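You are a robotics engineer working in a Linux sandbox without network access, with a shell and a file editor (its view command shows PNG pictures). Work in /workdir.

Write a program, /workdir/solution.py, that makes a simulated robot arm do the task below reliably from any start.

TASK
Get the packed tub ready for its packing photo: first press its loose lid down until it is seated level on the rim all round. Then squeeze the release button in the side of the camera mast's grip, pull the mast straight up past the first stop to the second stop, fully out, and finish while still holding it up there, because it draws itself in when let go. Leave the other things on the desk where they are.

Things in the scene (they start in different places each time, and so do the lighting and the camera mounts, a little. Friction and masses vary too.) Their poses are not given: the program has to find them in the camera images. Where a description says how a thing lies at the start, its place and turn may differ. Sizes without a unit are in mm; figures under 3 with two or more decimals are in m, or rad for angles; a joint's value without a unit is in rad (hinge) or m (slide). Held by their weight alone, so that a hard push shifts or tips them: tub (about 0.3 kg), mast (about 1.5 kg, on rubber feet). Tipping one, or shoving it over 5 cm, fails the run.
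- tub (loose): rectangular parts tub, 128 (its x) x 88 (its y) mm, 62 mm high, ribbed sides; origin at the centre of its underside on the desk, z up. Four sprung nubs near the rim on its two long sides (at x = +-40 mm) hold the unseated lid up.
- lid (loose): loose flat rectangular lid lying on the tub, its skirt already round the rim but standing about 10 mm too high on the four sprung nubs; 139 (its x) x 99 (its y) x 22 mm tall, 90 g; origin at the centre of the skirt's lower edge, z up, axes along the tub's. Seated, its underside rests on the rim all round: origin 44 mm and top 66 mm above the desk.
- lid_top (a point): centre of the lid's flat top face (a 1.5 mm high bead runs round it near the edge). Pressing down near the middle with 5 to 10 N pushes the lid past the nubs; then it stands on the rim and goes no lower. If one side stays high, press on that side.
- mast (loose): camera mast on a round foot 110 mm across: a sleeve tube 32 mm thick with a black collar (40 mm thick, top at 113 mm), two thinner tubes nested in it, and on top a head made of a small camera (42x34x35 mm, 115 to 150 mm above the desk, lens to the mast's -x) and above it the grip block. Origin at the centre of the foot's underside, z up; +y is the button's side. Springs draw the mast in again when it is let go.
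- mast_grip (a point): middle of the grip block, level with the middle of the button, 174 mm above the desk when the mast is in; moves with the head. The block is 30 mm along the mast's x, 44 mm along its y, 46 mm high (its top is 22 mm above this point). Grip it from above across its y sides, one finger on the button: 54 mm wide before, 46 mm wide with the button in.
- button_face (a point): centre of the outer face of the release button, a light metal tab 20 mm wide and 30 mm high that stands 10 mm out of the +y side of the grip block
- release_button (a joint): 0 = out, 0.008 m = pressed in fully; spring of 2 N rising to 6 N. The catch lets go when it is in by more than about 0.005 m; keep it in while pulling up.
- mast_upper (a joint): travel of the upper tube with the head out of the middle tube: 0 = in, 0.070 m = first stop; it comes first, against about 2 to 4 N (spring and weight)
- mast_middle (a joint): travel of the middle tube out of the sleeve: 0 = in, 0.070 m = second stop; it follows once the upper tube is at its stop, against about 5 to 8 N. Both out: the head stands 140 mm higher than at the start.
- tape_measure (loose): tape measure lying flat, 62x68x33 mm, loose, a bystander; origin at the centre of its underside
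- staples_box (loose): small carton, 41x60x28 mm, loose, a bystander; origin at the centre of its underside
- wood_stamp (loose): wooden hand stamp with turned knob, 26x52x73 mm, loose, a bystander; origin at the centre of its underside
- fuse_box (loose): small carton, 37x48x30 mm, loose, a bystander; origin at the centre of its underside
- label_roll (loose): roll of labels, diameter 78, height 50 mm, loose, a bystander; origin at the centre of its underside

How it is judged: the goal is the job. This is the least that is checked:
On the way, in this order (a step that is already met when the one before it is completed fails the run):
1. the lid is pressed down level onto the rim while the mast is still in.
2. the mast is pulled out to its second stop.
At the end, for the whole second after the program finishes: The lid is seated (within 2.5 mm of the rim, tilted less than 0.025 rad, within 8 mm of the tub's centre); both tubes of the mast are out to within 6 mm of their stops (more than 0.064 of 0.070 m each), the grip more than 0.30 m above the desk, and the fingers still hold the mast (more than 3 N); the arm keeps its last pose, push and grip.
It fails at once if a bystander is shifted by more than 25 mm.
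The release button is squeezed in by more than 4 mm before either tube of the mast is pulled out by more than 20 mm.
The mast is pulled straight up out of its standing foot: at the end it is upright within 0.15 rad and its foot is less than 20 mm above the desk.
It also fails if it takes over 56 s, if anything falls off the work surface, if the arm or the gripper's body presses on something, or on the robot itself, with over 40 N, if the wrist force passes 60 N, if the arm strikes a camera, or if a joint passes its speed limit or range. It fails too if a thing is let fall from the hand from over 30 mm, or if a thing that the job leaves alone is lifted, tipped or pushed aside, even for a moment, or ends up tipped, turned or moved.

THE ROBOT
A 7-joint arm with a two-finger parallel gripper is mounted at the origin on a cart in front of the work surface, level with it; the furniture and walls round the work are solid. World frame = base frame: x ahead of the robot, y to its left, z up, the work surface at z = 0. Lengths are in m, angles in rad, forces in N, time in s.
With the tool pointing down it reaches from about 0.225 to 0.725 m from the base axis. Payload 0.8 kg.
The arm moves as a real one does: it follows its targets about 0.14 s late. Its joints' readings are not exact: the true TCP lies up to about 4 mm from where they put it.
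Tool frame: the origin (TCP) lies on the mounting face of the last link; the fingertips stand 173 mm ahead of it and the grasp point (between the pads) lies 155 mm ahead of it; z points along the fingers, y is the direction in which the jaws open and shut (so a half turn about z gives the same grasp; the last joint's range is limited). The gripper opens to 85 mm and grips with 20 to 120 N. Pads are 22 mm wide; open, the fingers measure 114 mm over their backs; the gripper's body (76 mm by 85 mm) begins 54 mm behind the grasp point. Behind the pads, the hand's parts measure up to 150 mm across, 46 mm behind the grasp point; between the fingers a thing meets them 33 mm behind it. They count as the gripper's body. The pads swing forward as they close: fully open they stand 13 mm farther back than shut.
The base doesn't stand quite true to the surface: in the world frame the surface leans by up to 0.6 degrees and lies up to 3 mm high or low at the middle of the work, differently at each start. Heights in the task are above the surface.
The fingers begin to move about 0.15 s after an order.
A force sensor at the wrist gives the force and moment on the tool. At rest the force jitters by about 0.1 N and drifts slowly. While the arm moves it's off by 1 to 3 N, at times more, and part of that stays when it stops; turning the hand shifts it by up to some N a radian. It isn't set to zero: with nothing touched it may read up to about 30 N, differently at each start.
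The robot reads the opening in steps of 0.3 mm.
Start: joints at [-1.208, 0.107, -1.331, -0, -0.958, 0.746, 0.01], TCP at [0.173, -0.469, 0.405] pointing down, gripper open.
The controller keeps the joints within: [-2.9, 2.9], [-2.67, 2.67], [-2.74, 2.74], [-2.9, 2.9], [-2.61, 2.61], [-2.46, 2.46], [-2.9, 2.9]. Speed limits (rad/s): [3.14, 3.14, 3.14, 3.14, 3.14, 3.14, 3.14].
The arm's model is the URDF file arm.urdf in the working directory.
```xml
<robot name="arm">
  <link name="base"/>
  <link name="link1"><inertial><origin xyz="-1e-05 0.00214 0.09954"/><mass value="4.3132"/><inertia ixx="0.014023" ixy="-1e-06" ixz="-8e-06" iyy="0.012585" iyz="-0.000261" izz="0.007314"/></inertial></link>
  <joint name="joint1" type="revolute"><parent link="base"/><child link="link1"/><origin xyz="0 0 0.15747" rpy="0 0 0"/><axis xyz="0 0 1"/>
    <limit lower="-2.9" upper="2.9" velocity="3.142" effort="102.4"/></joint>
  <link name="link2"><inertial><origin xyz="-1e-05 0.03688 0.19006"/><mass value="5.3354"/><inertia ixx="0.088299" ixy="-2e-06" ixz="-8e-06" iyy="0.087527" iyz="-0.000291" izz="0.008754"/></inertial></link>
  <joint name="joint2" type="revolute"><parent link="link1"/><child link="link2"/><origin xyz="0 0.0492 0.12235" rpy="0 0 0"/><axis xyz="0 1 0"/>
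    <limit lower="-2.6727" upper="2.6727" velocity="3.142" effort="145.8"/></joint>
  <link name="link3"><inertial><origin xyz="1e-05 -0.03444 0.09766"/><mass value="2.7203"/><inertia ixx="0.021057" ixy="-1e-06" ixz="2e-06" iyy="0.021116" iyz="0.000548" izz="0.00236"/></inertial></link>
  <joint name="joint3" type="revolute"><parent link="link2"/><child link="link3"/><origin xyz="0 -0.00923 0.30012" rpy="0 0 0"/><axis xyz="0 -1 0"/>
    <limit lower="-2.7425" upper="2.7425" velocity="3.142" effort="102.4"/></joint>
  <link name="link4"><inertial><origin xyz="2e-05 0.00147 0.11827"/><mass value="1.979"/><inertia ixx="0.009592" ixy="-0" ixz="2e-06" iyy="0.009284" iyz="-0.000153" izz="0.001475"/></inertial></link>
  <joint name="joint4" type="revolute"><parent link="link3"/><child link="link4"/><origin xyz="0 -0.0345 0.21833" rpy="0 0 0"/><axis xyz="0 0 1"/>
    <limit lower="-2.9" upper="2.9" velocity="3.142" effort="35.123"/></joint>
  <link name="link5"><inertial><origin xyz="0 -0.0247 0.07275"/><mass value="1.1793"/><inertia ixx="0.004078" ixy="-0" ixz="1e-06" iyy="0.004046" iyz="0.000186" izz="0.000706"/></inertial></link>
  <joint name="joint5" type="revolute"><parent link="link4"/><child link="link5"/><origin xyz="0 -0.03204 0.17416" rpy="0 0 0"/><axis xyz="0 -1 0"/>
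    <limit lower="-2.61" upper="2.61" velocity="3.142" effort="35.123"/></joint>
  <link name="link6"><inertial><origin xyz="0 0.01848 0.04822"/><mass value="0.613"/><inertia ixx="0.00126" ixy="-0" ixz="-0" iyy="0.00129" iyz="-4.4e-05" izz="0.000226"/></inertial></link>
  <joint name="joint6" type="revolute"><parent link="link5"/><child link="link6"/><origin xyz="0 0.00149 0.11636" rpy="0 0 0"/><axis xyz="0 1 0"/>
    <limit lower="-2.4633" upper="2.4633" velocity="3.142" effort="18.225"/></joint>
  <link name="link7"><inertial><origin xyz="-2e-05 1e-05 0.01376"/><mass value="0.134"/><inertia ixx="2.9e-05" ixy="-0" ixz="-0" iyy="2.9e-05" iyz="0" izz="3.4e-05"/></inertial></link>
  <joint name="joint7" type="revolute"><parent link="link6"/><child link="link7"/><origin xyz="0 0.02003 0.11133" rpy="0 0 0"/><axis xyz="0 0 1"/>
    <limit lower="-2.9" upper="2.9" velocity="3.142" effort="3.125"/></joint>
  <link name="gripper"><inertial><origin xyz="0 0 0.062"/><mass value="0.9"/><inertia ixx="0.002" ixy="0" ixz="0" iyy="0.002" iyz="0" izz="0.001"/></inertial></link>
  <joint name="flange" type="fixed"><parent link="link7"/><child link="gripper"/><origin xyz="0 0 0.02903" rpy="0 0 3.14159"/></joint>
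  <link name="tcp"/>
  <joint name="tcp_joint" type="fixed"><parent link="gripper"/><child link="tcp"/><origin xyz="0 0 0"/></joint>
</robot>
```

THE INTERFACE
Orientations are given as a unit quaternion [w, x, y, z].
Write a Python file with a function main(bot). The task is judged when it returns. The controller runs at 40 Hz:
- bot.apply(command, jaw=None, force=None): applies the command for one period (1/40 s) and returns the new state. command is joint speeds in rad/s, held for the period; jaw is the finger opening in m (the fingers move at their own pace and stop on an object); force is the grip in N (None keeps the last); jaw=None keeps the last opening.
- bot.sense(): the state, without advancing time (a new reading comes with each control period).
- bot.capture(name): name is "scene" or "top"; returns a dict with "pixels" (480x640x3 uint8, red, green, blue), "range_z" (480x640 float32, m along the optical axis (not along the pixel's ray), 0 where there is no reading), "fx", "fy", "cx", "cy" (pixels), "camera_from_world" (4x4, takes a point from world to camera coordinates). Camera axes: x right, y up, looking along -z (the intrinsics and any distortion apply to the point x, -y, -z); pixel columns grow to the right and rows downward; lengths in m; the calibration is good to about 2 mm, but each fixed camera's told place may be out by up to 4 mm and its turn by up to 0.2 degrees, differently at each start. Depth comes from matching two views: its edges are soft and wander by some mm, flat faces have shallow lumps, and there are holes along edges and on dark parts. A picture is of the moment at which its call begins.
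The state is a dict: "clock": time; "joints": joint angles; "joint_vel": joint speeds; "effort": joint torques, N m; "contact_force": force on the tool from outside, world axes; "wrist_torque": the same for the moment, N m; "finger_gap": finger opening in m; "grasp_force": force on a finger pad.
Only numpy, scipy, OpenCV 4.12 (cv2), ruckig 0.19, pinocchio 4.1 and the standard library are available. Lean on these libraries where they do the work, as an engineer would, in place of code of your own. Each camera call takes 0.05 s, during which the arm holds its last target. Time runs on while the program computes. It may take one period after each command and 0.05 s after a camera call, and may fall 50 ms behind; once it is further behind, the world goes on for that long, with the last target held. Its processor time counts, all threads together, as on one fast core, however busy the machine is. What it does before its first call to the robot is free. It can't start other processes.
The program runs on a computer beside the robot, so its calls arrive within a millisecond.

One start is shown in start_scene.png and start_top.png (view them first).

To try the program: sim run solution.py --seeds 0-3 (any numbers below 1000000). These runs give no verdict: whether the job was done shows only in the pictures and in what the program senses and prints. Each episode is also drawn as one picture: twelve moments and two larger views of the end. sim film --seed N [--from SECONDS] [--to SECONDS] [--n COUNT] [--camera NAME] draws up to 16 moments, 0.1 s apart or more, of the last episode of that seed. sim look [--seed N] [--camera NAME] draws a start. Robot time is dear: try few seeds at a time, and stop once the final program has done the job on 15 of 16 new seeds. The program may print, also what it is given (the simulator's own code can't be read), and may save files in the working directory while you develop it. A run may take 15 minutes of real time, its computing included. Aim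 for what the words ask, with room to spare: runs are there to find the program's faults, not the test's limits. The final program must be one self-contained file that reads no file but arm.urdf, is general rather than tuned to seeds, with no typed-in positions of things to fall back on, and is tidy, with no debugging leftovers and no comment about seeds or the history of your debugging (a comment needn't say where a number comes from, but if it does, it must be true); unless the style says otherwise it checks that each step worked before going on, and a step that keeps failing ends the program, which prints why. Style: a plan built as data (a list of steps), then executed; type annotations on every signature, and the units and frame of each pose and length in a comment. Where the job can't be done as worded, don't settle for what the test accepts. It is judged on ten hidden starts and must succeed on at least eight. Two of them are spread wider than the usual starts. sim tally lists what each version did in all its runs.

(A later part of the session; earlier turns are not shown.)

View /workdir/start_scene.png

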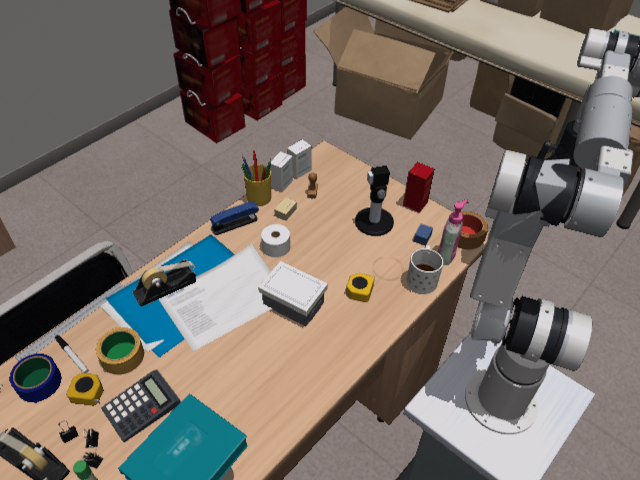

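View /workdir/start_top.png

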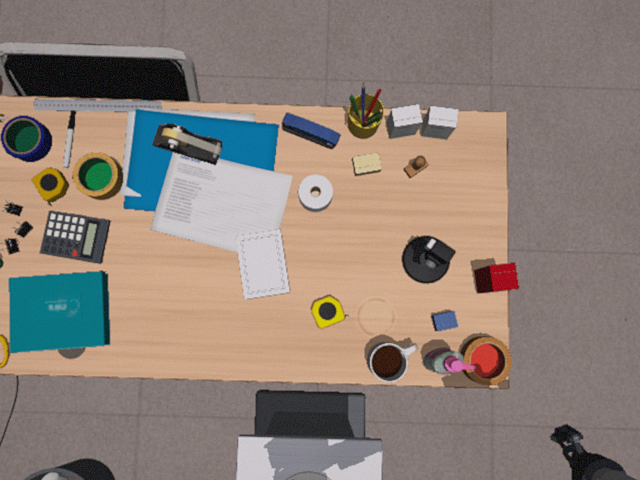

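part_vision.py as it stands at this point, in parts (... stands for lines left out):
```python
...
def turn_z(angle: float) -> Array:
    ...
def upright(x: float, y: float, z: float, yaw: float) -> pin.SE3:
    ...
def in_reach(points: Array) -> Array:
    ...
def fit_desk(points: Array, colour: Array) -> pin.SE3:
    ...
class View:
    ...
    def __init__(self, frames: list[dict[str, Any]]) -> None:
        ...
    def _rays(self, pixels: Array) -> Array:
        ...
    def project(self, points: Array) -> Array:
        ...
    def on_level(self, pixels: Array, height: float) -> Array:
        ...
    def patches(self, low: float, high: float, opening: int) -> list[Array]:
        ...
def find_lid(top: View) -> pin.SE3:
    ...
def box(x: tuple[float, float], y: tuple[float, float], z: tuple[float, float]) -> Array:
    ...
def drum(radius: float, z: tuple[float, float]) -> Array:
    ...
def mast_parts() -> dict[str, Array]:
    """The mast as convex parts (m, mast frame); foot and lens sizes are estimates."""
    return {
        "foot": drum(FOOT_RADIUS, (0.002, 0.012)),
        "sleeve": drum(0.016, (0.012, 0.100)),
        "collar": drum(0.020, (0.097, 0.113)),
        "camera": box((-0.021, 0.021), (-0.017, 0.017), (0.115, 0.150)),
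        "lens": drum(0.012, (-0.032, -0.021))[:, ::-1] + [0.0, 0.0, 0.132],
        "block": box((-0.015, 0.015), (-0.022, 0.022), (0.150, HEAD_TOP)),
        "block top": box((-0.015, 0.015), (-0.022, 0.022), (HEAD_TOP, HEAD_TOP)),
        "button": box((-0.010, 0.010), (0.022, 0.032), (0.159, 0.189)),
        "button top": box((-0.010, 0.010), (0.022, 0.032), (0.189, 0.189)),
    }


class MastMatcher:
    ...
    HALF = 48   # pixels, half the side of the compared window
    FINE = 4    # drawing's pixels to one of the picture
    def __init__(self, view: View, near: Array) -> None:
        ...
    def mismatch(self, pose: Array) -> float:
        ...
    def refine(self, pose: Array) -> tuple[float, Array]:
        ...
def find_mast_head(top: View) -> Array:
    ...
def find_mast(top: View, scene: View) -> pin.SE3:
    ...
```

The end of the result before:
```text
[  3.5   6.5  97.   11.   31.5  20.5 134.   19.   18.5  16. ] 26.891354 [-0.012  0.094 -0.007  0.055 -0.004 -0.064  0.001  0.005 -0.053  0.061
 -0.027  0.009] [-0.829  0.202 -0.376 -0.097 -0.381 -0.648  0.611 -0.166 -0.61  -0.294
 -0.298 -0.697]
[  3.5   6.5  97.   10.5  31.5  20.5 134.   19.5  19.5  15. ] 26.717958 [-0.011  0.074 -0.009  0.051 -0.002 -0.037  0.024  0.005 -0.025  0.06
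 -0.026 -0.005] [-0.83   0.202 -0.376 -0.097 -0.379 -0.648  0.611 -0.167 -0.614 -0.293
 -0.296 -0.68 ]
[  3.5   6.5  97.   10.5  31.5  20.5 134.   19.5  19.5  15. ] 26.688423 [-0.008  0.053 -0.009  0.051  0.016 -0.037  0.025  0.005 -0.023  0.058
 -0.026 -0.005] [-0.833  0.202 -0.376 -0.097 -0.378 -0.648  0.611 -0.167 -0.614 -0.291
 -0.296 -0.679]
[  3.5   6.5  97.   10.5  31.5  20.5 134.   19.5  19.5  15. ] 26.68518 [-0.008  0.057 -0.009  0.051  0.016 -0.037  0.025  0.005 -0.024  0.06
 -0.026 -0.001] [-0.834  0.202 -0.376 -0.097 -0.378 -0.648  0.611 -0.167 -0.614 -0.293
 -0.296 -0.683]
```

```bash
cd /workdir; python3 - <<'E'
s=open('part_vision.py').read()
s=s.replace('drum(FOOT_RADIUS, (0.002, 0.012))','drum(FOOT_RADIUS, (0.003, 0.008))').replace('(0.012, 0.100)','(0.008, 0.100)').replace('drum(0.012, (-0.032, -0.021))[:, ::-1] + [0.0, 0.0, 0.132]','drum(0.011, (-0.032, -0.021))[:, ::-1] + [0.0, 0.0, 0.133]')
open('part_vision.py','w').write(s)
E
cat > part_arm.py <<'E'
# -------------------------------------------------------------------- motion

def smooth_path(start: Array, goal: Array, speed: float, acceleration: float) -> list[Array]:
    """Jerk-limited rest-to-rest path, one point a period, in the units of the arguments."""
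    size = len(start)
    request, path = InputParameter(size), Trajectory(size)
    request.current_position, request.target_position = list(start), list(goal)
    request.max_velocity = [speed] * size
    request.max_acceleration = [acceleration] * size
    request.max_jerk = [6 * acceleration] * size
    Ruckig(size).calculate(request, path)
    times = DT * np.arange(1, np.ceil(path.duration / DT) + 1)
    return [np.array(path.at_time(min(t, path.duration))[0]) for t in times]


class Arm:
    """The arm, commanded by tool poses in the world frame."""

    JOINT_LIMITS = np.array([2.9, 2.67, 2.74, 2.9, 2.61, 2.46, 2.9]) - 0.05  # rad
    # The spare freedom is settled by bending joint 5 in proportion to the elbow.
    POSTURE = np.array([0.0, 0.0, -0.72, 0.0, 1.0, 0.0, 0.0])

    def __init__(self, bot: Any) -> None:
        self.bot = bot
        self.model = pin.buildModelFromUrdf("arm.urdf")
        self.data = self.model.createData()
        self.tcp = self.model.getFrameId("tcp")
        self.state = bot.sense()
        self.joints = np.array(self.state["joints"])  # rad, as commanded
        self.target = self.forward(self.joints)       # tool in the world, as commanded
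        self.force_zero = np.zeros(3)                 # N, world axes

    def forward(self, joints: Array) -> pin.SE3:
        """Tool pose in the world for `joints` (rad)."""
        pin.framesForwardKinematics(self.model, self.data, joints)
        return self.data.oMf[self.tcp].copy()

    def inverse(self, pose: pin.SE3, joints: Array) -> Array:
        """Joints (rad) near `joints` that put the tool at `pose` (world)."""
        for _ in range(100):
            error = np.r_[pin.log6(self.forward(joints).actInv(pose)).vector, -self.POSTURE @ joints]
            if np.abs(error).max() < 1e-6:
                if np.all(np.abs(joints) < self.JOINT_LIMITS):
                    return joints
                break
            jacobian = pin.computeFrameJacobian(self.model, self.data, joints, self.tcp)
            step = np.linalg.lstsq(np.vstack([jacobian, self.POSTURE]), error, rcond=1e-4)[0]
            joints = joints + step * min(1.0, 0.3 / np.abs(step).max())
        raise StepFailed(f"the arm cannot reach {np.round(pose.translation, 3)}")

    @property
    def position(self) -> Array:
        """TCP as the joint readings put it (m, world)."""
        return self.forward(np.array(self.state["joints"])).translation

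    @property
    def force(self) -> Array:
        """Force on the tool since the last zeroing (N, world axes)."""
        return np.array(self.state["contact_force"]) - self.force_zero

    def send(self, joints: Array, jaw: float | None = None, grip: float | None = None) -> None:
        """One period towards `joints` (rad), with jaw opening (m) and grip (N) if given."""
        self.state = self.bot.apply((joints - self.joints) / DT, jaw=jaw, force=grip)
        self.joints = joints

    def shift(self, offset: Array, jaw: float | None = None, grip: float | None = None) -> None:
        """One period in which the tool's target moves by `offset` (m, world)."""
        self.target = pin.SE3(self.target.rotation, self.target.translation + offset)
        self.send(self.inverse(self.target, self.joints), jaw, grip)

    def hold(self, seconds: float, jaw: float | None = None, grip: float | None = None) -> Array:
        """Stand still; returns the mean force (N, world axes)."""
        forces = []
        for _ in range(round(seconds / DT)):
            self.send(self.joints, jaw, grip)
            forces.append(self.force)
        return np.mean(forces, axis=0)

    def zero_force(self) -> None:
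        """Come to rest and take the present reading as no force."""
        self.hold(0.3)
        self.force_zero = self.force_zero + self.hold(0.2)

    def swing_to(self, pose: pin.SE3, jaw: float) -> None:
        """Joint-space move to `pose` (world), or its half turn if that is nearer; `jaw` in m."""
        guess = self.joints.copy()
        guess[0] = np.arctan2(pose.translation[1], pose.translation[0])
        guess[6] = 0.0
        if self.forward(guess).rotation[:, 0] @ pose.rotation[:, 0] < 0:
            pose = pose * upright(0.0, 0.0, 0.0, np.pi)
        for joints in smooth_path(self.joints, self.inverse(pose, guess), 1.2, 2.5):
            self.send(joints, jaw)
        self.target = pose

    def line_to(self, goal: Array, speed: float = 0.2, guard: float = np.inf) -> None:
        """Straight move of the TCP to `goal` (m, world); stops if the force changes by `guard` (N)."""
        start, before = self.target.translation.copy(), self.force
        length = np.linalg.norm(goal - start)
        for (done,) in smooth_path(np.zeros(1), np.array([length]), speed, 0.6):
            self.shift(start + (goal - start) * done / length - self.target.translation)
            if np.linalg.norm(self.force - before) > guard:
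                raise StepFailed("the hand met something on its way")


E
cat > exp1.py <<'E'
import pickle
class Log:
    def __init__(s,bot): s.b=bot; s.L=[]; s.arm=None; s.tag=''
    def sense(s): return s.b.sense()
    def capture(s,n): return s.b.capture(n)
    def apply(s,c,jaw=None,force=None):
        st=s.b.apply(c,jaw=jaw,force=force); a=s.arm
        s.L.append(dict(st,tag=s.tag,qc=a.joints+c*DT,pc=a.forward(a.joints+c*DT).translation,p=a.forward(st['joints']).translation,f=st['contact_force']-a.force_zero,jaw=jaw)); return st
DOWN=pin.SE3(np.diag([1.,-1,-1]),np.zeros(3))
def main(bot):
    b=Log(bot)
    try:
        top=View([b.capture('top') for _ in range(4)]); sc=View([b.capture('scene') for _ in range(4)])
        lid=find_lid(top); mast=find_mast(top,sc); a=b.arm=Arm(b); print(lid,mast)
        b.tag='go'; a.line_to(a.target.translation+.07*UP)
        a.swing_to(lid*upright(0,0,.22+FINGERTIP,0)*DOWN,0.)
        a.line_to(lid.act(np.array([0,0,.016+FINGERTIP]))); b.tag='zero'; a.zero_force(); b.tag='press'
        for i in range(300):
            a.shift(-UP*DT*np.clip((14-a.force[2])*.001,-.01,.01))
            if a.force[2]>13: break
        a.hold(.5); b.tag='up'
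        a.line_to(lid.act(np.array([0,0,.22+FINGERTIP])))
        a.swing_to(mast*upright(0,.005,.3+FINGERTIP,0)*DOWN,.085)
        b.tag='down';a.line_to(mast.act(np.array([0,.005,GRIP_HEIGHT+GRASP_POINT])),.1,10); b.tag='zero'; a.zero_force(); b.tag='close'
        y=mast.rotation[:,1]; jaw=.08
        while jaw>.040:
            jaw-=DT*.008; f=a.force@y
            a.shift(y*DT*np.clip(.004*(f-np.clip(f,-.4,.4)),-.01,.01),jaw,20)
        a.hold(.5); b.tag='pull'
        for i in range(400):
            h=i*DT*.02
            f=a.force*[1,1,0]
            a.shift(mast.rotation[:,2]*DT*(.03 if i<165 else .006)+f*DT*.0005)
            if a.force[2]<-12: break
        b.tag='end';a.hold(1)
    finally: pickle.dump((b.L,lid.homogeneous,mast.homogeneous),open('log.pkl','wb'))
E
cat part_head.py part_vision.py part_arm.py exp1.py > e.py; sim run e.py --seeds 0
cat > pl.py <<'E'
import pickle,numpy as np,sys
np.set_printoptions(suppress=True,linewidth=200,precision=2,floatmode='fixed')
L,lid,mast=pickle.load(open(sys.argv[2] if len(sys.argv)>2 else 'log.pkl','rb'))
R=mast[:3,:3]
for r in L[::int(sys.argv[1])]:
    T=lid if r['p'][1]>(lid[1,3]+mast[1,3])/2 else mast
    print(f"{r['clock']:.2f} {r['tag']:6s}",T[:3,:3].T@(r['p']-T[:3,3])*1000,'e',T[:3,:3].T@(r['pc']-r['p'])*1000,'f',T[:3,:3].T@r['f'],f"{r['finger_gap']*1000:.1f} {r['grasp_force']:.1f}")
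E
python3 pl.py 5
```

```text
seed 0: ran (30.39 s, 0.94 s of it while the program computed)
  peaks (forces smoothed over 0.04 s; joint_speed as a share of its limit): {'wrist_N': 14.83, 'joint_speed': 0.38}
  printed:
    DBG [0.037 0.175] [ 0.5999 -0.1289 -0.8251] [-0.0124  0.0033 -0.0474] [-0.0013  0.0039] [0.039 0.05  0.056 0.079 0.082 0.089 0.09  0.091]
      R =
      -0.909394   -0.415934 0.000513925
       0.415926   -0.909382 -0.00550853
     0.00275854 -0.00479568    0.999985
      p = 0.470151 0.138769 0.077094
       R =
       0.678484    0.734615 0.000513925
      -0.734602    0.678476 -0.00550853
    -0.00439534  0.00335992    0.999985
      p =      0.59994    -0.128887 -0.000448304
seed 0 drawn, picture: /workdir/pics/film_13_0.png
1 run
1.37 go     [ -42.21 -542.75  406.51] e [-0.01 -0.01 -0.02] f [-1.90  5.26 -8.17] 85.4 0.0
1.49 go     [ -42.07 -542.84  406.78] e [-0.16  0.09  1.73] f [-1.75  5.43 -8.28] 85.4 0.0
1.62 go     [ -42.06 -542.83  408.85] e [-0.21  0.11  9.35] f [-2.34  5.48 -8.55] 85.4 0.0
1.74 go     [ -41.89 -542.86  418.80] e [-0.46  0.20 17.09] f [-1.94  5.77 -8.80] 85.4 0.0
1.87 go     [ -41.82 -542.86  436.55] e [-0.61  0.27 18.99] f [-1.06  5.59 -8.33] 85.4 0.0
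1.99 go     [ -41.91 -542.83  455.88] e [-0.59  0.29 14.32] f [-2.03  5.92 -7.86] 85.4 0.0
2.12 go     [ -42.08 -542.88  470.60] e [-0.45  0.36  5.37] f [-2.11  4.68 -7.00] 85.4 0.0
2.24 go     [ -42.13 -542.89  476.19] e [-0.40  0.40  0.29] f [-1.69  5.06 -7.96] 85.4 0.0
2.37 go     [ -42.29 -542.79  476.61] e [ 0.82  4.45 -0.39] f [-2.29  4.96 -8.58] 85.4 0.0
2.49 go     [ -40.52 -538.25  476.56] e [ 5.62 18.99 -0.66] f [-2.99  3.48 -9.05] 69.7 0.0
2.62 go     [ -33.33 -518.80  477.55] e [ 9.64 37.51 -2.03] f [-1.91  3.52 -8.44] 51.7 0.0
2.74 go     [ -22.17 -481.31  477.02] e [ 9.81 57.72 -1.94] f [ -3.04   6.28 -11.23] 32.3 0.0
2.87 go     [ -10.80 -424.36  476.46] e [ 3.03 72.84 -1.89] f [-0.09  3.29 -7.53] 12.1 0.0
2.99 go     [  -6.00 -353.54  475.90] e [-8.01 76.11 -1.91] f [ 1.09  1.91 -7.36] 0.0 0.0
3.12 go     [ -11.88 -279.54  475.34] e [-19.35  74.33  -1.96] f [-1.12  6.04 -9.32] 0.0 0.0
3.24 go     [ -28.81 -207.00  474.74] e [-30.22  70.54  -2.01] f [ 0.29  4.81 -7.25] 0.0 0.0
3.37 go     [ -56.38 -137.82  474.11] e [-40.37  65.10  -2.06] f [-0.42  2.93 -8.67] 0.0 0.0
3.49 go     [-93.96 -73.63 473.40] e [-49.54  58.19  -2.04] f [ -2.72   6.37 -10.05] 0.0 0.0
3.62 go     [-140.50  -16.04  472.74] e [-54.42  47.54  -2.06] f [ -2.77   3.23 -11.05] 0.0 0.0
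3.74 go     [-64.91  87.56 396.14] e [ 31.69 -47.49  -2.06] f [ 0.75 -4.18 -8.77] 0.0 0.0
3.87 go     [-36.24  41.78 395.73] e [ 24.14 -28.97  -2.14] f [ 0.49 -6.64 -8.87] 0.0 0.0
3.99 go     [-14.73  13.93 395.35] e [ 12.96 -12.58  -2.14] f [ 2.87 -6.41 -7.36] 0.0 0.0
4.12 go     [ -3.85   1.87 394.95] e [ 3.85 -1.87 -1.95] f [ 1.17 -4.52 -8.08] 0.0 0.0
4.24 go     [ -1.61   0.26 394.09] e [ 1.61 -0.26 -2.26] f [ 1.17 -4.25 -7.91] 0.0 0.0
4.37 go     [ -1.57   0.35 392.19] e [ 1.57 -0.35 -8.22] f [ 1.82 -4.20 -8.31] 0.0 0.0
4.49 go     [ -1.34   0.39 384.34] e [  1.34  -0.39 -17.51] f [ 1.53 -5.16 -8.00] 0.0 0.0
4.62 go     [ -1.18   0.32 368.19] e [  1.18  -0.32 -25.19] f [ 0.97 -3.97 -7.62] 0.0 0.0
4.74 go     [ -1.21   0.25 344.70] e [  1.21  -0.25 -26.70] f [ 0.49 -3.39 -7.39] 0.0 0.0
4.87 go     [ -1.31   0.17 319.76] e [  1.31  -0.17 -26.76] f [ 0.30 -3.89 -7.79] 0.0 0.0
4.99 go     [ -1.40   0.08 294.70] e [  1.40  -0.08 -26.70] f [-0.28 -4.94 -7.88] 0.0 0.0
5.12 go     [ -1.51  -0.03 269.63] e [  1.51   0.03 -26.63] f [ 2.80 -3.77 -8.96] 0.0 0.0
5.24 go     [ -1.60  -0.13 244.53] e [  1.60   0.13 -25.84] f [-0.08 -2.90 -7.51] 0.0 0.0
5.37 go     [ -1.58  -0.05 220.30] e [  1.58   0.05 -20.15] f [ 1.80 -4.02 -8.26] 0.0 0.0
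5.49 go     [ -1.35   0.16 201.49] e [  1.36  -0.16 -10.67] f [ 1.53 -3.48 -7.88] 0.0 0.0
5.62 go     [ -1.21   0.14 191.99] e [ 1.21 -0.14 -2.99] f [ 1.99 -4.52 -8.47] 0.0 0.0
5.74 zero   [ -1.33  -0.28 190.21] e [ 1.33  0.28 -1.21] f [ 0.97 -4.19 -7.89] 0.0 0.0
5.87 zero   [ -1.18  -0.52 190.08] e [ 1.18  0.52 -1.08] f [ 1.25 -4.20 -8.11] 0.0 0.0
5.99 zero   [ -1.05  -0.45 189.76] e [ 1.05  0.45 -0.76] f [ 1.17 -4.72 -8.11] 0.0 0.0
6.12 zero   [ -0.90  -0.36 189.36] e [ 0.90  0.36 -0.36] f [ 1.45 -4.43 -8.34] 0.0 0.0
6.24 press  [ -0.90  -0.39 189.25] e [ 0.90  0.39 -1.25] f [ 0.33  0.14 -0.04] 0.0 0.0
6.37 press  [ -0.91  -0.35 188.21] e [ 0.91  0.36 -1.46] f [ 0.17  0.33 -0.14] 0.0 0.0
6.49 press  [ -0.85  -0.32 186.87] e [ 0.84  0.34 -1.37] f [ 0.39  0.18 -0.41] 0.0 0.0
6.62 press  [ -0.86  -0.34 185.63] e [ 0.85  0.36 -1.38] f [ 0.23 -0.01  0.01] 0.0 0.0
6.74 press  [ -0.88  -0.32 184.38] e [ 0.86  0.35 -1.38] f [0.11 0.07 0.11] 0.0 0.0
6.87 press  [ -0.89  -0.32 183.14] e [ 0.87  0.35 -1.39] f [0.16 0.02 0.32] 0.0 0.0
6.99 press  [ -0.88  -0.29 181.89] e [ 0.86  0.33 -1.39] f [0.05 0.06 0.21] 0.0 0.0
7.12 press  [ -0.90  -0.30 180.66] e [ 0.87  0.35 -1.41] f [ 0.47 -0.03  0.20] 0.0 0.0
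7.24 press  [ -0.89  -0.31 179.41] e [ 0.86  0.36 -1.41] f [ 0.14 -0.24 -0.28] 0.0 0.0
7.37 press  [ -0.90  -0.29 178.16] e [ 0.87  0.35 -1.41] f [ 0.00 -0.01 -0.03] 0.0 0.0
7.49 press  [ -0.91  -0.29 176.91] e [ 0.87  0.35 -1.41] f [0.07 0.04 0.23] 0.0 0.0
7.62 press  [ -0.92  -0.27 175.64] e [ 0.87  0.34 -1.39] f [ 0.02  0.03 -0.21] 0.0 0.0
7.74 press  [ -0.92  -0.29 174.51] e [ 0.87  0.36 -1.50] f [ 0.29 -0.10  1.42] 0.0 0.8
7.87 press  [ -0.98  -0.44 174.17] e [ 0.94  0.52 -2.42] f [0.69 0.18 4.54] 0.0 2.2
7.99 press  [ -1.27  -0.69 173.66] e [ 1.22  0.77 -2.95] f [1.07 0.82 6.34] 0.0 3.2
8.12 press  [ -1.57  -1.03 172.78] e [ 1.51  1.13 -3.04] f [ 0.77 -0.47  6.26] -0.0 3.0
8.24 press  [ -1.55  -1.47 171.46] e [ 1.50  1.57 -2.77] f [ 0.42 -1.38  4.09] -0.0 1.9
8.37 press  [ -1.48  -1.73 170.08] e [ 1.42  1.83 -2.57] f [ 0.28 -1.87  4.61] -0.0 2.3
8.49 press  [ -1.50  -1.72 169.77] e [ 1.43  1.83 -3.16] f [ 0.67 -1.73  8.66] -0.0 4.3
8.62 press  [ -1.54  -1.54 169.07] e [ 1.47  1.66 -3.14] f [ 0.22 -0.79  8.00] -0.0 4.1
8.74 press  [ -1.55  -0.81 167.27] e [ 1.48  0.93 -2.24] f [-1.43 -0.33  4.30] -0.0 1.9
8.87 press  [ -1.06  -0.23 165.28] e [ 0.99  0.35 -1.30] f [-0.12  0.14  0.59] 0.0 0.0
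8.99 press  [ -0.93  -0.32 165.12] e [ 0.86  0.45 -2.19] f [0.31 0.69 9.73] 0.0 5.0
9.12 press  [ -0.90  -0.32 165.10] e [ 0.83  0.45 -2.74] f [ 0.79  1.22 10.58] 0.0 5.3
9.24 press  [ -0.91  -0.31 165.09] e [ 0.83  0.44 -3.07] f [ 1.21  1.35 12.17] 0.0 6.1
9.37 press  [ -0.91  -0.32 165.10] e [ 0.84  0.45 -3.25] f [ 1.26  1.43 13.07] 0.0 6.6
9.49 press  [ -0.92  -0.31 165.11] e [ 0.84  0.44 -3.27] f [ 1.55  1.51 13.53] 0.0 6.8
9.62 press  [ -0.89  -0.30 165.08] e [ 0.82  0.43 -3.23] f [ 1.42  1.43 13.63] 0.0 6.8
9.74 press  [ -0.92  -0.29 165.09] e [ 0.85  0.42 -3.25] f [ 1.68  1.52 13.59] 0.0 6.8
9.87 press  [ -0.90  -0.30 165.09] e [ 0.83  0.43 -3.24] f [ 1.51  1.52 13.47] 0.0 6.8
9.99 up     [ -0.89  -0.32 165.08] e [ 0.82  0.45 -2.06] f [ 1.55  1.44 13.61] 0.0 6.8
10.12 up     [ -0.91  -0.29 165.11] e [0.84 0.41 5.77] f [-0.07  0.41  9.60] 0.0 4.9
10.24 up     [  1.89   1.94 166.68] e [-1.96 -1.83 21.34] f [ 3.23  0.52 -1.11] 0.0 0.0
10.37 up     [  0.85   1.02 184.67] e [-0.90 -0.91 27.18] f [-1.44  1.21 -1.59] 0.0 0.0
10.49 up     [  0.73   0.76 208.24] e [-0.78 -0.67 28.61] f [-1.06  1.09 -0.27] 0.0 0.0
10.62 up     [  0.69   0.46 233.24] e [-0.73 -0.39 28.61] f [-1.49  1.15 -0.35] 0.0 0.0
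10.74 up     [  0.76   0.32 258.24] e [-0.79 -0.26 28.61] f [-1.33  1.21  0.65] 0.0 0.0
10.87 up     [  0.77   0.24 283.27] e [-0.80 -0.19 28.58] f [ 0.87  2.10 -0.43] 0.0 0.0
10.99 up     [  0.77   0.17 308.30] e [-0.79 -0.14 28.55] f [ 0.07  0.72 -0.66] 0.0 0.0
11.12 up     [  0.72   0.12 333.29] e [-0.73 -0.10 28.05] f [ 0.40  1.92 -0.64] 0.0 0.0
11.24 up     [  0.62   0.07 357.64] e [-0.62 -0.06 22.97] f [ 0.70 -0.66  0.20] 0.0 0.0
11.37 up     [  0.57   0.04 376.98] e [-0.57 -0.04 13.76] f [0.13 0.88 0.18] 0.0 0.0
11.49 up     [  0.44  -0.02 387.52] e [-0.44  0.02  5.47] f [ 0.48 -0.09 -1.47] 0.0 0.0
11.62 up     [ -0.03  -0.16 391.11] e [-0.60  0.30  1.97] f [0.26 0.42 0.06] 0.0 0.0
11.74 up     [ -1.34   0.29 392.90] e [-10.55   2.46   1.59] f [-0.10  1.15 -0.26] 5.9 0.0
11.87 up     [-14.04   2.95 396.41] e [-30.05  10.42   0.81] f [2.83 0.97 0.28] 24.6 0.0
11.99 up     [-45.79  13.77 397.90] e [-45.56  27.31   1.29] f [ 0.89 -0.96 -0.37] 43.4 0.0
12.12 up     [-91.81  40.65 398.75] e [-49.59  44.57   1.15] f [-0.84 -0.36  0.93] 61.8 0.0
12.24 up     [-122.53   64.20  474.46] e [ 58.97 -28.43   0.76] f [-0.49  2.46 -0.92] 79.1 0.0
12.37 up     [-64.56  37.94 473.14] e [ 42.69 -21.97   0.52] f [ 0.02  1.32 -2.65] 85.0 0.0
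12.49 up     [-22.58  16.98 470.34] e [ 19.92 -10.58   2.73] f [-1.39  0.87 -0.66] 85.0 0.0
12.62 up     [ -2.51   6.25 468.82] e [ 2.51 -1.25  4.18] f [0.74 0.13 0.37] 85.0 0.0
12.74 down   [  0.15   5.52 471.79] e [-0.15 -0.52  0.04] f [0.43 0.49 0.47] 85.0 0.0
12.87 down   [  0.55   5.63 472.09] e [-0.55 -0.63 -7.77] f [-0.23  0.25  0.17] 85.0 0.0
12.99 down   [  0.64   6.12 465.44] e [ -0.64  -1.12 -13.27] f [0.93 0.16 0.56] 85.0 0.0
13.12 down   [  0.62   5.80 452.44] e [ -0.62  -0.80 -12.77] f [-0.81  0.65  0.43] 85.0 0.0
13.24 down   [  0.50   5.76 439.72] e [ -0.50  -0.76 -12.55] f [ 0.07  1.03 -0.62] 85.0 0.0
13.37 down   [  0.48   5.56 427.84] e [ -0.48  -0.56 -13.18] f [ 0.17  1.37 -0.70] 85.0 0.0
13.49 down   [  0.39   5.26 416.54] e [ -0.39  -0.26 -14.37] f [-0.72  0.27 -0.18] 85.0 0.0
13.62 down   [  0.58   5.21 403.93] e [ -0.58  -0.21 -14.27] f [-0.59  0.79 -1.24] 85.0 0.0
13.74 down   [  0.69   5.17 390.42] e [ -0.69  -0.17 -13.25] f [-0.57  0.36  0.31] 85.0 0.0
13.87 down   [  0.82   5.20 377.78] e [ -0.82  -0.20 -13.11] f [-0.14  0.13  0.32] 85.0 0.0
13.99 down   [  0.88   5.18 365.13] e [ -0.88  -0.18 -12.96] f [-0.60  0.11  1.75] 85.0 0.0
14.12 down   [  0.93   5.14 352.55] e [ -0.93  -0.14 -12.75] f [0.43 1.01 0.60] 85.0 0.0
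14.24 down   [  0.92   5.07 340.29] e [-0.92 -0.07 -9.33] f [ 0.23  0.49 -0.57] 85.0 0.0
14.37 down   [  0.76   4.88 331.33] e [-0.76  0.12 -2.32] f [ 0.17  0.64 -0.55] 85.0 0.0
14.49 zero   [  0.95   5.02 329.68] e [-0.95 -0.02 -0.68] f [0.30 0.94 0.05] 85.0 0.0
14.62 zero   [  1.09   5.13 329.84] e [-1.09 -0.13 -0.84] f [0.53 0.60 0.03] 85.0 0.0
14.74 zero   [  0.96   5.05 329.59] e [-0.96 -0.05 -0.59] f [ 0.37  0.65 -0.28] 85.0 0.0
14.87 zero   [  0.97   5.04 329.53] e [-0.97 -0.04 -0.53] f [ 0.27  0.67 -0.40] 85.0 0.0
14.99 close  [  1.01   5.04 329.65] e [-1.01 -0.04 -0.65] f [0.05 0.09 0.05] 85.0 0.0
15.12 close  [  0.86   5.18 329.51] e [-0.86 -0.18 -0.51] f [0.01 0.13 0.12] 79.5 0.0
15.24 close  [  0.75   5.18 329.30] e [-0.75 -0.18 -0.30] f [ 0.03  0.15 -0.01] 78.4 0.0
15.37 close  [  0.74   5.21 329.33] e [-0.74 -0.21 -0.33] f [ 0.06 -0.04 -0.01] 77.4 0.0
15.49 close  [  0.72   5.21 329.31] e [-0.72 -0.21 -0.31] f [ 0.01 -0.13  0.05] 76.3 0.0
15.62 close  [  0.73   5.22 329.35] e [-0.73 -0.22 -0.35] f [0.28 0.05 0.17] 75.3 0.0
15.74 close  [  0.73   5.22 329.35] e [-0.73 -0.22 -0.35] f [0.24 0.12 0.11] 74.6 0.0
15.87 close  [  0.73   5.21 329.32] e [-0.73 -0.21 -0.32] f [-0.04  0.09 -0.01] 73.6 0.0
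15.99 close  [  0.73   5.22 329.06] e [-0.73 -0.22 -0.06] f [-0.08 -0.05  0.07] 72.5 0.0
16.12 close  [  0.75   5.23 329.12] e [-0.75 -0.23 -0.12] f [0.06 0.14 0.04] 71.5 0.0
16.24 close  [  0.74   5.25 329.09] e [-0.74 -0.25 -0.09] f [ 0.06 -0.01 -0.00] 70.4 0.0
16.37 close  [  0.76   5.23 329.12] e [-0.76 -0.23 -0.12] f [0.09 0.01 0.12] 69.4 0.0
16.49 close  [  0.68   5.19 329.07] e [-0.68 -0.19 -0.07] f [0.02 0.05 0.03] 68.4 0.0
16.62 close  [  0.68   5.19 329.08] e [-0.68 -0.19 -0.08] f [0.04 0.06 0.07] 67.3 0.0
16.74 close  [  0.68   5.19 329.07] e [-0.68 -0.19 -0.07] f [0.01 0.11 0.02] 66.3 0.0
16.87 close  [  0.70   5.18 329.07] e [-0.70 -0.18 -0.07] f [ 0.01  0.19 -0.04] 65.6 0.0
16.99 close  [  0.68   5.19 329.05] e [-0.68 -0.19 -0.05] f [0.08 0.07 0.04] 64.5 0.0
17.12 close  [  0.70   5.19 329.09] e [-0.70 -0.19 -0.09] f [0.03 0.18 0.08] 63.5 0.0
17.24 close  [  0.70   5.19 329.09] e [-0.70 -0.19 -0.09] f [0.05 0.21 0.04] 62.5 0.0
17.37 close  [  0.70   5.17 329.06] e [-0.70 -0.17 -0.06] f [-0.01  0.08 -0.05] 61.4 0.0
17.49 close  [  0.70   5.18 329.07] e [-0.70 -0.18 -0.07] f [ 0.07  0.06 -0.01] 60.4 0.0
17.62 close  [  0.70   5.18 329.07] e [-0.70 -0.18 -0.07] f [ 0.06  0.11 -0.09] 59.3 0.0
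17.74 close  [  0.69   5.20 329.08] e [-0.69 -0.20 -0.08] f [-0.01 -0.00  0.02] 58.3 0.0
17.87 close  [  0.70   5.19 329.09] e [-0.70 -0.19 -0.09] f [ 0.10  0.03 -0.01] 57.6 0.0
17.99 close  [  0.67   5.35 329.17] e [-0.67 -0.34 -0.17] f [-0.26  0.54  0.18] 56.6 0.2
18.12 close  [  0.60   5.64 329.38] e [-0.60 -0.49 -0.38] f [-0.11  1.13  0.69] 55.5 0.4
18.24 close  [  0.53   5.93 329.53] e [-0.53 -0.49 -0.53] f [0.02 0.92 0.92] 54.5 1.0
18.37 close  [  0.59   5.76 329.67] e [-0.59 -0.11 -0.67] f [-0.10  0.31  2.96] 53.4 2.2
18.49 close  [  0.64   5.58 329.83] e [-0.64  0.06 -0.83] f [-0.24 -0.17  4.11] 52.4 3.0
18.62 close  [  0.69   5.38 329.96] e [-0.69  0.21 -0.96] f [-0.60 -0.70  5.52] 51.4 3.7
18.74 close  [  0.74   5.13 330.14] e [-0.74  0.16 -1.14] f [-0.55 -1.46  6.47] 50.7 4.5
18.87 close  [  0.78   4.91 330.29] e [-0.78 -0.22 -1.29] f [-1.01 -1.84  6.90] 49.6 5.3
18.99 close  [  0.87   4.62 330.45] e [-0.87 -0.75 -1.45] f [-0.85 -2.56  7.73] 48.6 6.0
19.12 close  [  0.93   4.06 330.65] e [-0.93 -1.23 -1.65] f [-1.09 -2.12  7.67] 47.5 6.3
19.24 close  [  0.92   3.38 330.79] e [-0.92 -1.30 -1.79] f [-1.67 -1.69  7.63] 46.5 6.5
19.37 close  [  0.88   2.85 330.99] e [-0.88 -1.35 -1.99] f [-1.52 -1.31  7.45] 45.8 9.2
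19.49 close  [  0.85   2.52 331.18] e [-0.85 -1.39 -2.18] f [-1.53 -0.88  7.90] 44.8 16.8
19.62 close  [  0.80   2.36 331.26] e [-0.80 -1.42 -2.26] f [-1.85 -0.45  8.21] 44.4 19.2
19.74 close  [  0.78   2.28 331.25] e [-0.78 -1.36 -2.25] f [-1.88 -0.50  8.23] 44.4 19.2
19.87 close  [  0.76   2.27 331.23] e [-0.76 -1.36 -2.23] f [-1.72 -0.46  8.28] 44.4 19.2
19.99 close  [  0.75   2.25 331.22] e [-0.75 -1.35 -2.22] f [-1.79 -0.22  8.22] 44.4 19.2
20.12 close  [  0.76   2.26 331.26] e [-0.76 -1.36 -2.26] f [-1.93 -0.39  8.30] 44.4 19.2
20.24 close  [  0.75   2.27 331.25] e [-0.75 -1.37 -2.25] f [-1.87 -0.31  8.32] 44.4 19.2
20.37 close  [  0.75   2.26 331.25] e [-0.75 -1.36 -2.25] f [-1.83 -0.37  8.33] 44.4 19.2
20.49 pull   [  0.74   2.24 331.25] e [-0.83 -1.36  0.75] f [-1.88 -0.43  7.71] 44.4 19.2
20.62 pull   [  0.55   2.15 331.43] e [-0.71 -1.26  4.32] f [0.01 0.99 2.85] 44.4 20.0
20.74 pull   [  0.43   2.18 331.76] e [-0.54 -1.20  7.74] f [ 1.14  2.11 -4.16] 44.1 21.0
20.87 pull   [  0.51   2.05 336.20] e [-0.54 -0.92  7.05] f [ 1.72  2.82 -4.02] 44.1 21.0
20.99 pull   [  0.47   1.89 342.23] e [-0.40 -0.62  4.77] f [ 1.18  2.01 -3.46] 44.1 21.0
21.12 pull   [  0.53   1.82 346.49] e [-0.40 -0.40  4.26] f [ 1.03  3.44 -3.88] 44.1 21.0
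21.24 pull   [  0.58   1.84 350.63] e [-0.39 -0.22  3.87] f [ 1.14  3.08 -3.35] 44.1 21.1
21.37 pull   [  0.65   1.89 354.52] e [-0.44 -0.10  3.73] f [ 0.21  2.36 -3.39] 44.1 21.1
21.49 pull   [  0.71   1.95 358.28] e [-0.49 -0.01  3.72] f [-0.14  2.03 -4.15] 44.1 21.2
21.62 pull   [  0.77   1.99 362.08] e [-0.56  0.09  3.67] f [-0.05  2.50 -4.09] 44.1 21.1
21.74 pull   [  0.83   2.03 365.86] e [-0.62  0.20  3.64] f [-0.07  2.31 -3.94] 44.1 21.1
21.87 pull   [  0.89   2.09 369.58] e [-0.70  0.32  3.67] f [ 0.10  2.35 -3.14] 44.1 21.0
21.99 pull   [  0.95   2.14 373.37] e [-0.78  0.41  3.63] f [-0.36  1.80 -3.45] 44.1 21.0
22.12 pull   [  0.96   2.25 377.09] e [-0.81  0.42  3.66] f [ 0.06  1.87 -4.04] 44.1 21.0
22.24 pull   [  0.91   2.43 380.89] e [-0.78  0.36  3.60] f [-0.71  1.31 -3.72] 44.1 21.0
22.37 pull   [  0.86   2.58 384.63] e [-0.78  0.32  3.61] f [-1.17  2.03 -4.23] 44.1 21.0
22.49 pull   [  0.83   2.71 388.40] e [-0.81  0.28  3.60] f [-0.81  0.82 -4.12] 44.1 21.0
22.62 pull   [  0.80   2.80 392.17] e [-0.83  0.26  3.57] f [-0.77  0.11 -3.71] 44.1 21.0
22.74 pull   [  0.77   2.85 395.92] e [-0.83  0.25  3.57] f [-0.45  0.79 -3.60] 44.1 21.0
22.87 pull   [  0.75   2.93 399.68] e [-0.82  0.24  3.56] f [-0.49  2.01 -4.39] 44.1 21.0
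22.99 pull   [  0.71   3.12 402.89] e [-0.84  0.14  4.11] f [-0.60  0.68 -6.66] 44.1 21.5
23.12 pull   [  0.77   3.26 405.83] e [-0.92  0.05  4.92] f [-0.33  1.16 -6.92] 44.1 21.4
23.24 pull   [  0.66   3.24 410.51] e [-0.84  0.13  3.98] f [-0.39  0.65 -6.65] 44.1 21.4
23.37 pull   [  0.61   3.25 414.46] e [-0.80  0.18  3.78] f [-0.16  1.56 -6.65] 44.1 21.4
23.49 pull   [  0.60   3.28 418.32] e [-0.81  0.21  3.67] f [-0.66  1.41 -7.06] 44.1 21.4
23.62 pull   [  0.58   3.34 422.14] e [-0.79  0.25  3.60] f [ 0.41  0.87 -7.26] 44.1 21.4
23.74 pull   [  0.60   3.38 425.90] e [-0.83  0.21  3.59] f [-0.05  0.49 -7.08] 44.1 21.4
23.87 pull   [  0.56   3.44 429.67] e [-0.78  0.21  3.57] f [ 0.15  0.37 -7.36] 44.1 21.4
23.99 pull   [  0.57   3.48 433.46] e [-0.75  0.19  3.53] f [ 0.12  0.01 -7.51] 44.1 21.4
24.12 pull   [  0.57   3.52 437.18] e [-0.77  0.16  3.56] f [ 0.18  0.50 -7.72] 44.1 21.4
24.24 pull   [  0.57   3.57 440.94] e [-0.75  0.13  3.55] f [ 1.08  0.79 -7.28] 44.1 21.4
24.37 pull   [  0.56   3.61 444.71] e [-0.70  0.09  3.53] f [ 0.04 -0.40 -7.40] 44.1 21.4
24.49 pull   [  0.56   3.63 448.48] e [-0.69  0.04  3.51] f [ 0.45 -0.87 -7.79] 44.1 21.4
24.62 pull   [  0.52   3.63 452.16] e [-0.63  0.01  1.18] f [ 0.30  0.21 -7.26] 44.1 21.4
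24.74 pull   [  0.54   3.62 453.78] e [-0.65  0.00  0.31] f [ 0.08 -0.91 -7.28] 44.1 21.5
24.87 pull   [  0.52   3.65 454.44] e [-0.63 -0.07  0.40] f [ 0.09 -0.54 -7.62] 44.1 21.5
24.99 pull   [  0.53   3.63 455.28] e [-0.64 -0.07  0.31] f [ 0.28 -1.00 -7.54] 44.1 21.5
25.12 pull   [  0.51   3.64 456.01] e [-0.60 -0.12  0.33] f [ 0.32 -0.81 -7.74] 44.1 21.5
25.24 pull   [  0.52   3.63 456.78] e [-0.58 -0.16  0.31] f [ 0.80 -0.82 -7.46] 44.1 21.5
25.37 pull   [  0.50   3.63 457.57] e [-0.54 -0.21  0.27] f [ 0.22 -0.77 -7.42] 44.1 21.4
25.49 pull   [  0.49   3.61 458.35] e [-0.52 -0.23  0.25] f [ 0.43 -0.23 -7.58] 44.1 21.4
25.62 pull   [  0.49   3.63 459.10] e [-0.48 -0.28  0.25] f [ 0.65 -0.72 -7.69] 44.1 21.5
25.74 pull   [  0.48   3.60 459.92] e [-0.45 -0.31  0.17] f [ 0.21 -0.71 -7.20] 44.1 21.5
25.87 pull   [  0.47   3.60 460.70] e [-0.43 -0.35  0.15] f [ 0.50 -0.76 -7.49] 44.1 21.5
25.99 pull   [  0.46   3.58 461.47] e [-0.39 -0.38  0.12] f [ 0.26 -1.00 -7.36] 44.1 21.5
26.12 pull   [  0.52   3.47 462.24] e [-0.43 -0.33  0.10] f [ 0.66 -0.69 -7.32] 44.1 21.5
26.24 pull   [  0.58   3.38 463.02] e [-0.47 -0.28  0.08] f [ 0.17 -0.89 -7.38] 44.1 21.5
26.37 pull   [  0.60   3.30 463.82] e [-0.48 -0.24  0.03] f [ 0.60 -0.87 -7.63] 44.1 21.5
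26.49 pull   [  0.61   3.26 464.59] e [-0.45 -0.25  0.00] f [ 0.20 -0.44 -7.42] 44.1 21.5
26.62 pull   [  0.66   3.21 465.37] e [-0.49 -0.22 -0.03] f [-0.10 -0.68 -7.55] 44.1 21.5
26.74 pull   [  0.74   3.24 465.84] e [-0.57 -0.28  0.26] f [ 0.12 -0.75 -7.87] 44.1 21.5
26.87 pull   [  0.77   3.22 466.49] e [-0.60 -0.31  0.36] f [-0.22 -0.84 -7.86] 44.1 21.5
26.99 pull   [  0.77   3.20 467.23] e [-0.60 -0.32  0.36] f [ 0.06 -0.72 -7.83] 44.1 21.5
27.12 pull   [  0.76   3.17 467.99] e [-0.58 -0.32  0.35] f [ 0.24  0.10 -8.13] 44.1 21.5
27.24 pull   [  0.77   3.13 468.76] e [-0.58 -0.30  0.34] f [ 0.03 -0.10 -7.93] 44.1 21.5
27.37 pull   [  0.79   3.12 469.48] e [-0.60 -0.29  0.37] f [ 0.14 -0.10 -8.19] 44.1 21.5
27.49 pull   [  0.79   3.13 470.22] e [-0.59 -0.29  0.37] f [-0.00  0.15 -7.51] 44.1 21.5
27.62 pull   [  0.79   3.10 470.99] e [-0.59 -0.26  0.35] f [ 0.01  0.07 -7.64] 44.1 21.5
27.74 pull   [  0.78   3.11 471.74] e [-0.58 -0.27  0.35] f [ 0.07 -0.21 -7.84] 44.1 21.5
27.87 pull   [  0.81   3.17 472.10] e [-0.61 -0.33  0.74] f [ 0.17 -0.22 -8.55] 44.1 21.8
27.99 pull   [  0.88   3.29 472.16] e [-0.67 -0.45  1.43] f [  0.10   0.45 -10.60] 44.1 21.9
28.12 end    [  0.89   3.41 472.29] e [-0.68 -0.53  1.91] f [  0.06   0.79 -12.64] 44.1 22.2
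28.24 end    [  0.87   3.25 472.42] e [-0.66 -0.37  1.77] f [  0.09   0.44 -14.49] 44.1 22.4
28.37 end    [  0.82   2.54 472.62] e [-0.61  0.34  1.57] f [ -0.24  -0.16 -13.98] 44.1 22.4
28.49 end    [  0.85   2.62 472.69] e [-0.64  0.26  1.51] f [  0.00  -0.13 -14.93] 44.1 22.5
28.62 end    [  0.98   2.84 472.95] e [-0.77  0.04  1.24] f [ -0.02   0.34 -15.05] 44.1 22.5
28.74 end    [  1.16   2.81 473.39] e [-0.95  0.07  0.80] f [ -0.06   0.07 -14.68] 44.1 22.5
28.87 end    [  1.03   2.84 473.86] e [-0.82  0.04  0.34] f [ -0.35   0.27 -14.85] 44.1 22.5
28.99 end    [  0.96   2.71 474.35] e [-0.75  0.17 -0.16] f [  0.08   0.25 -14.50] 44.1 22.5
```

View /workdir/pics/film_13_0.png

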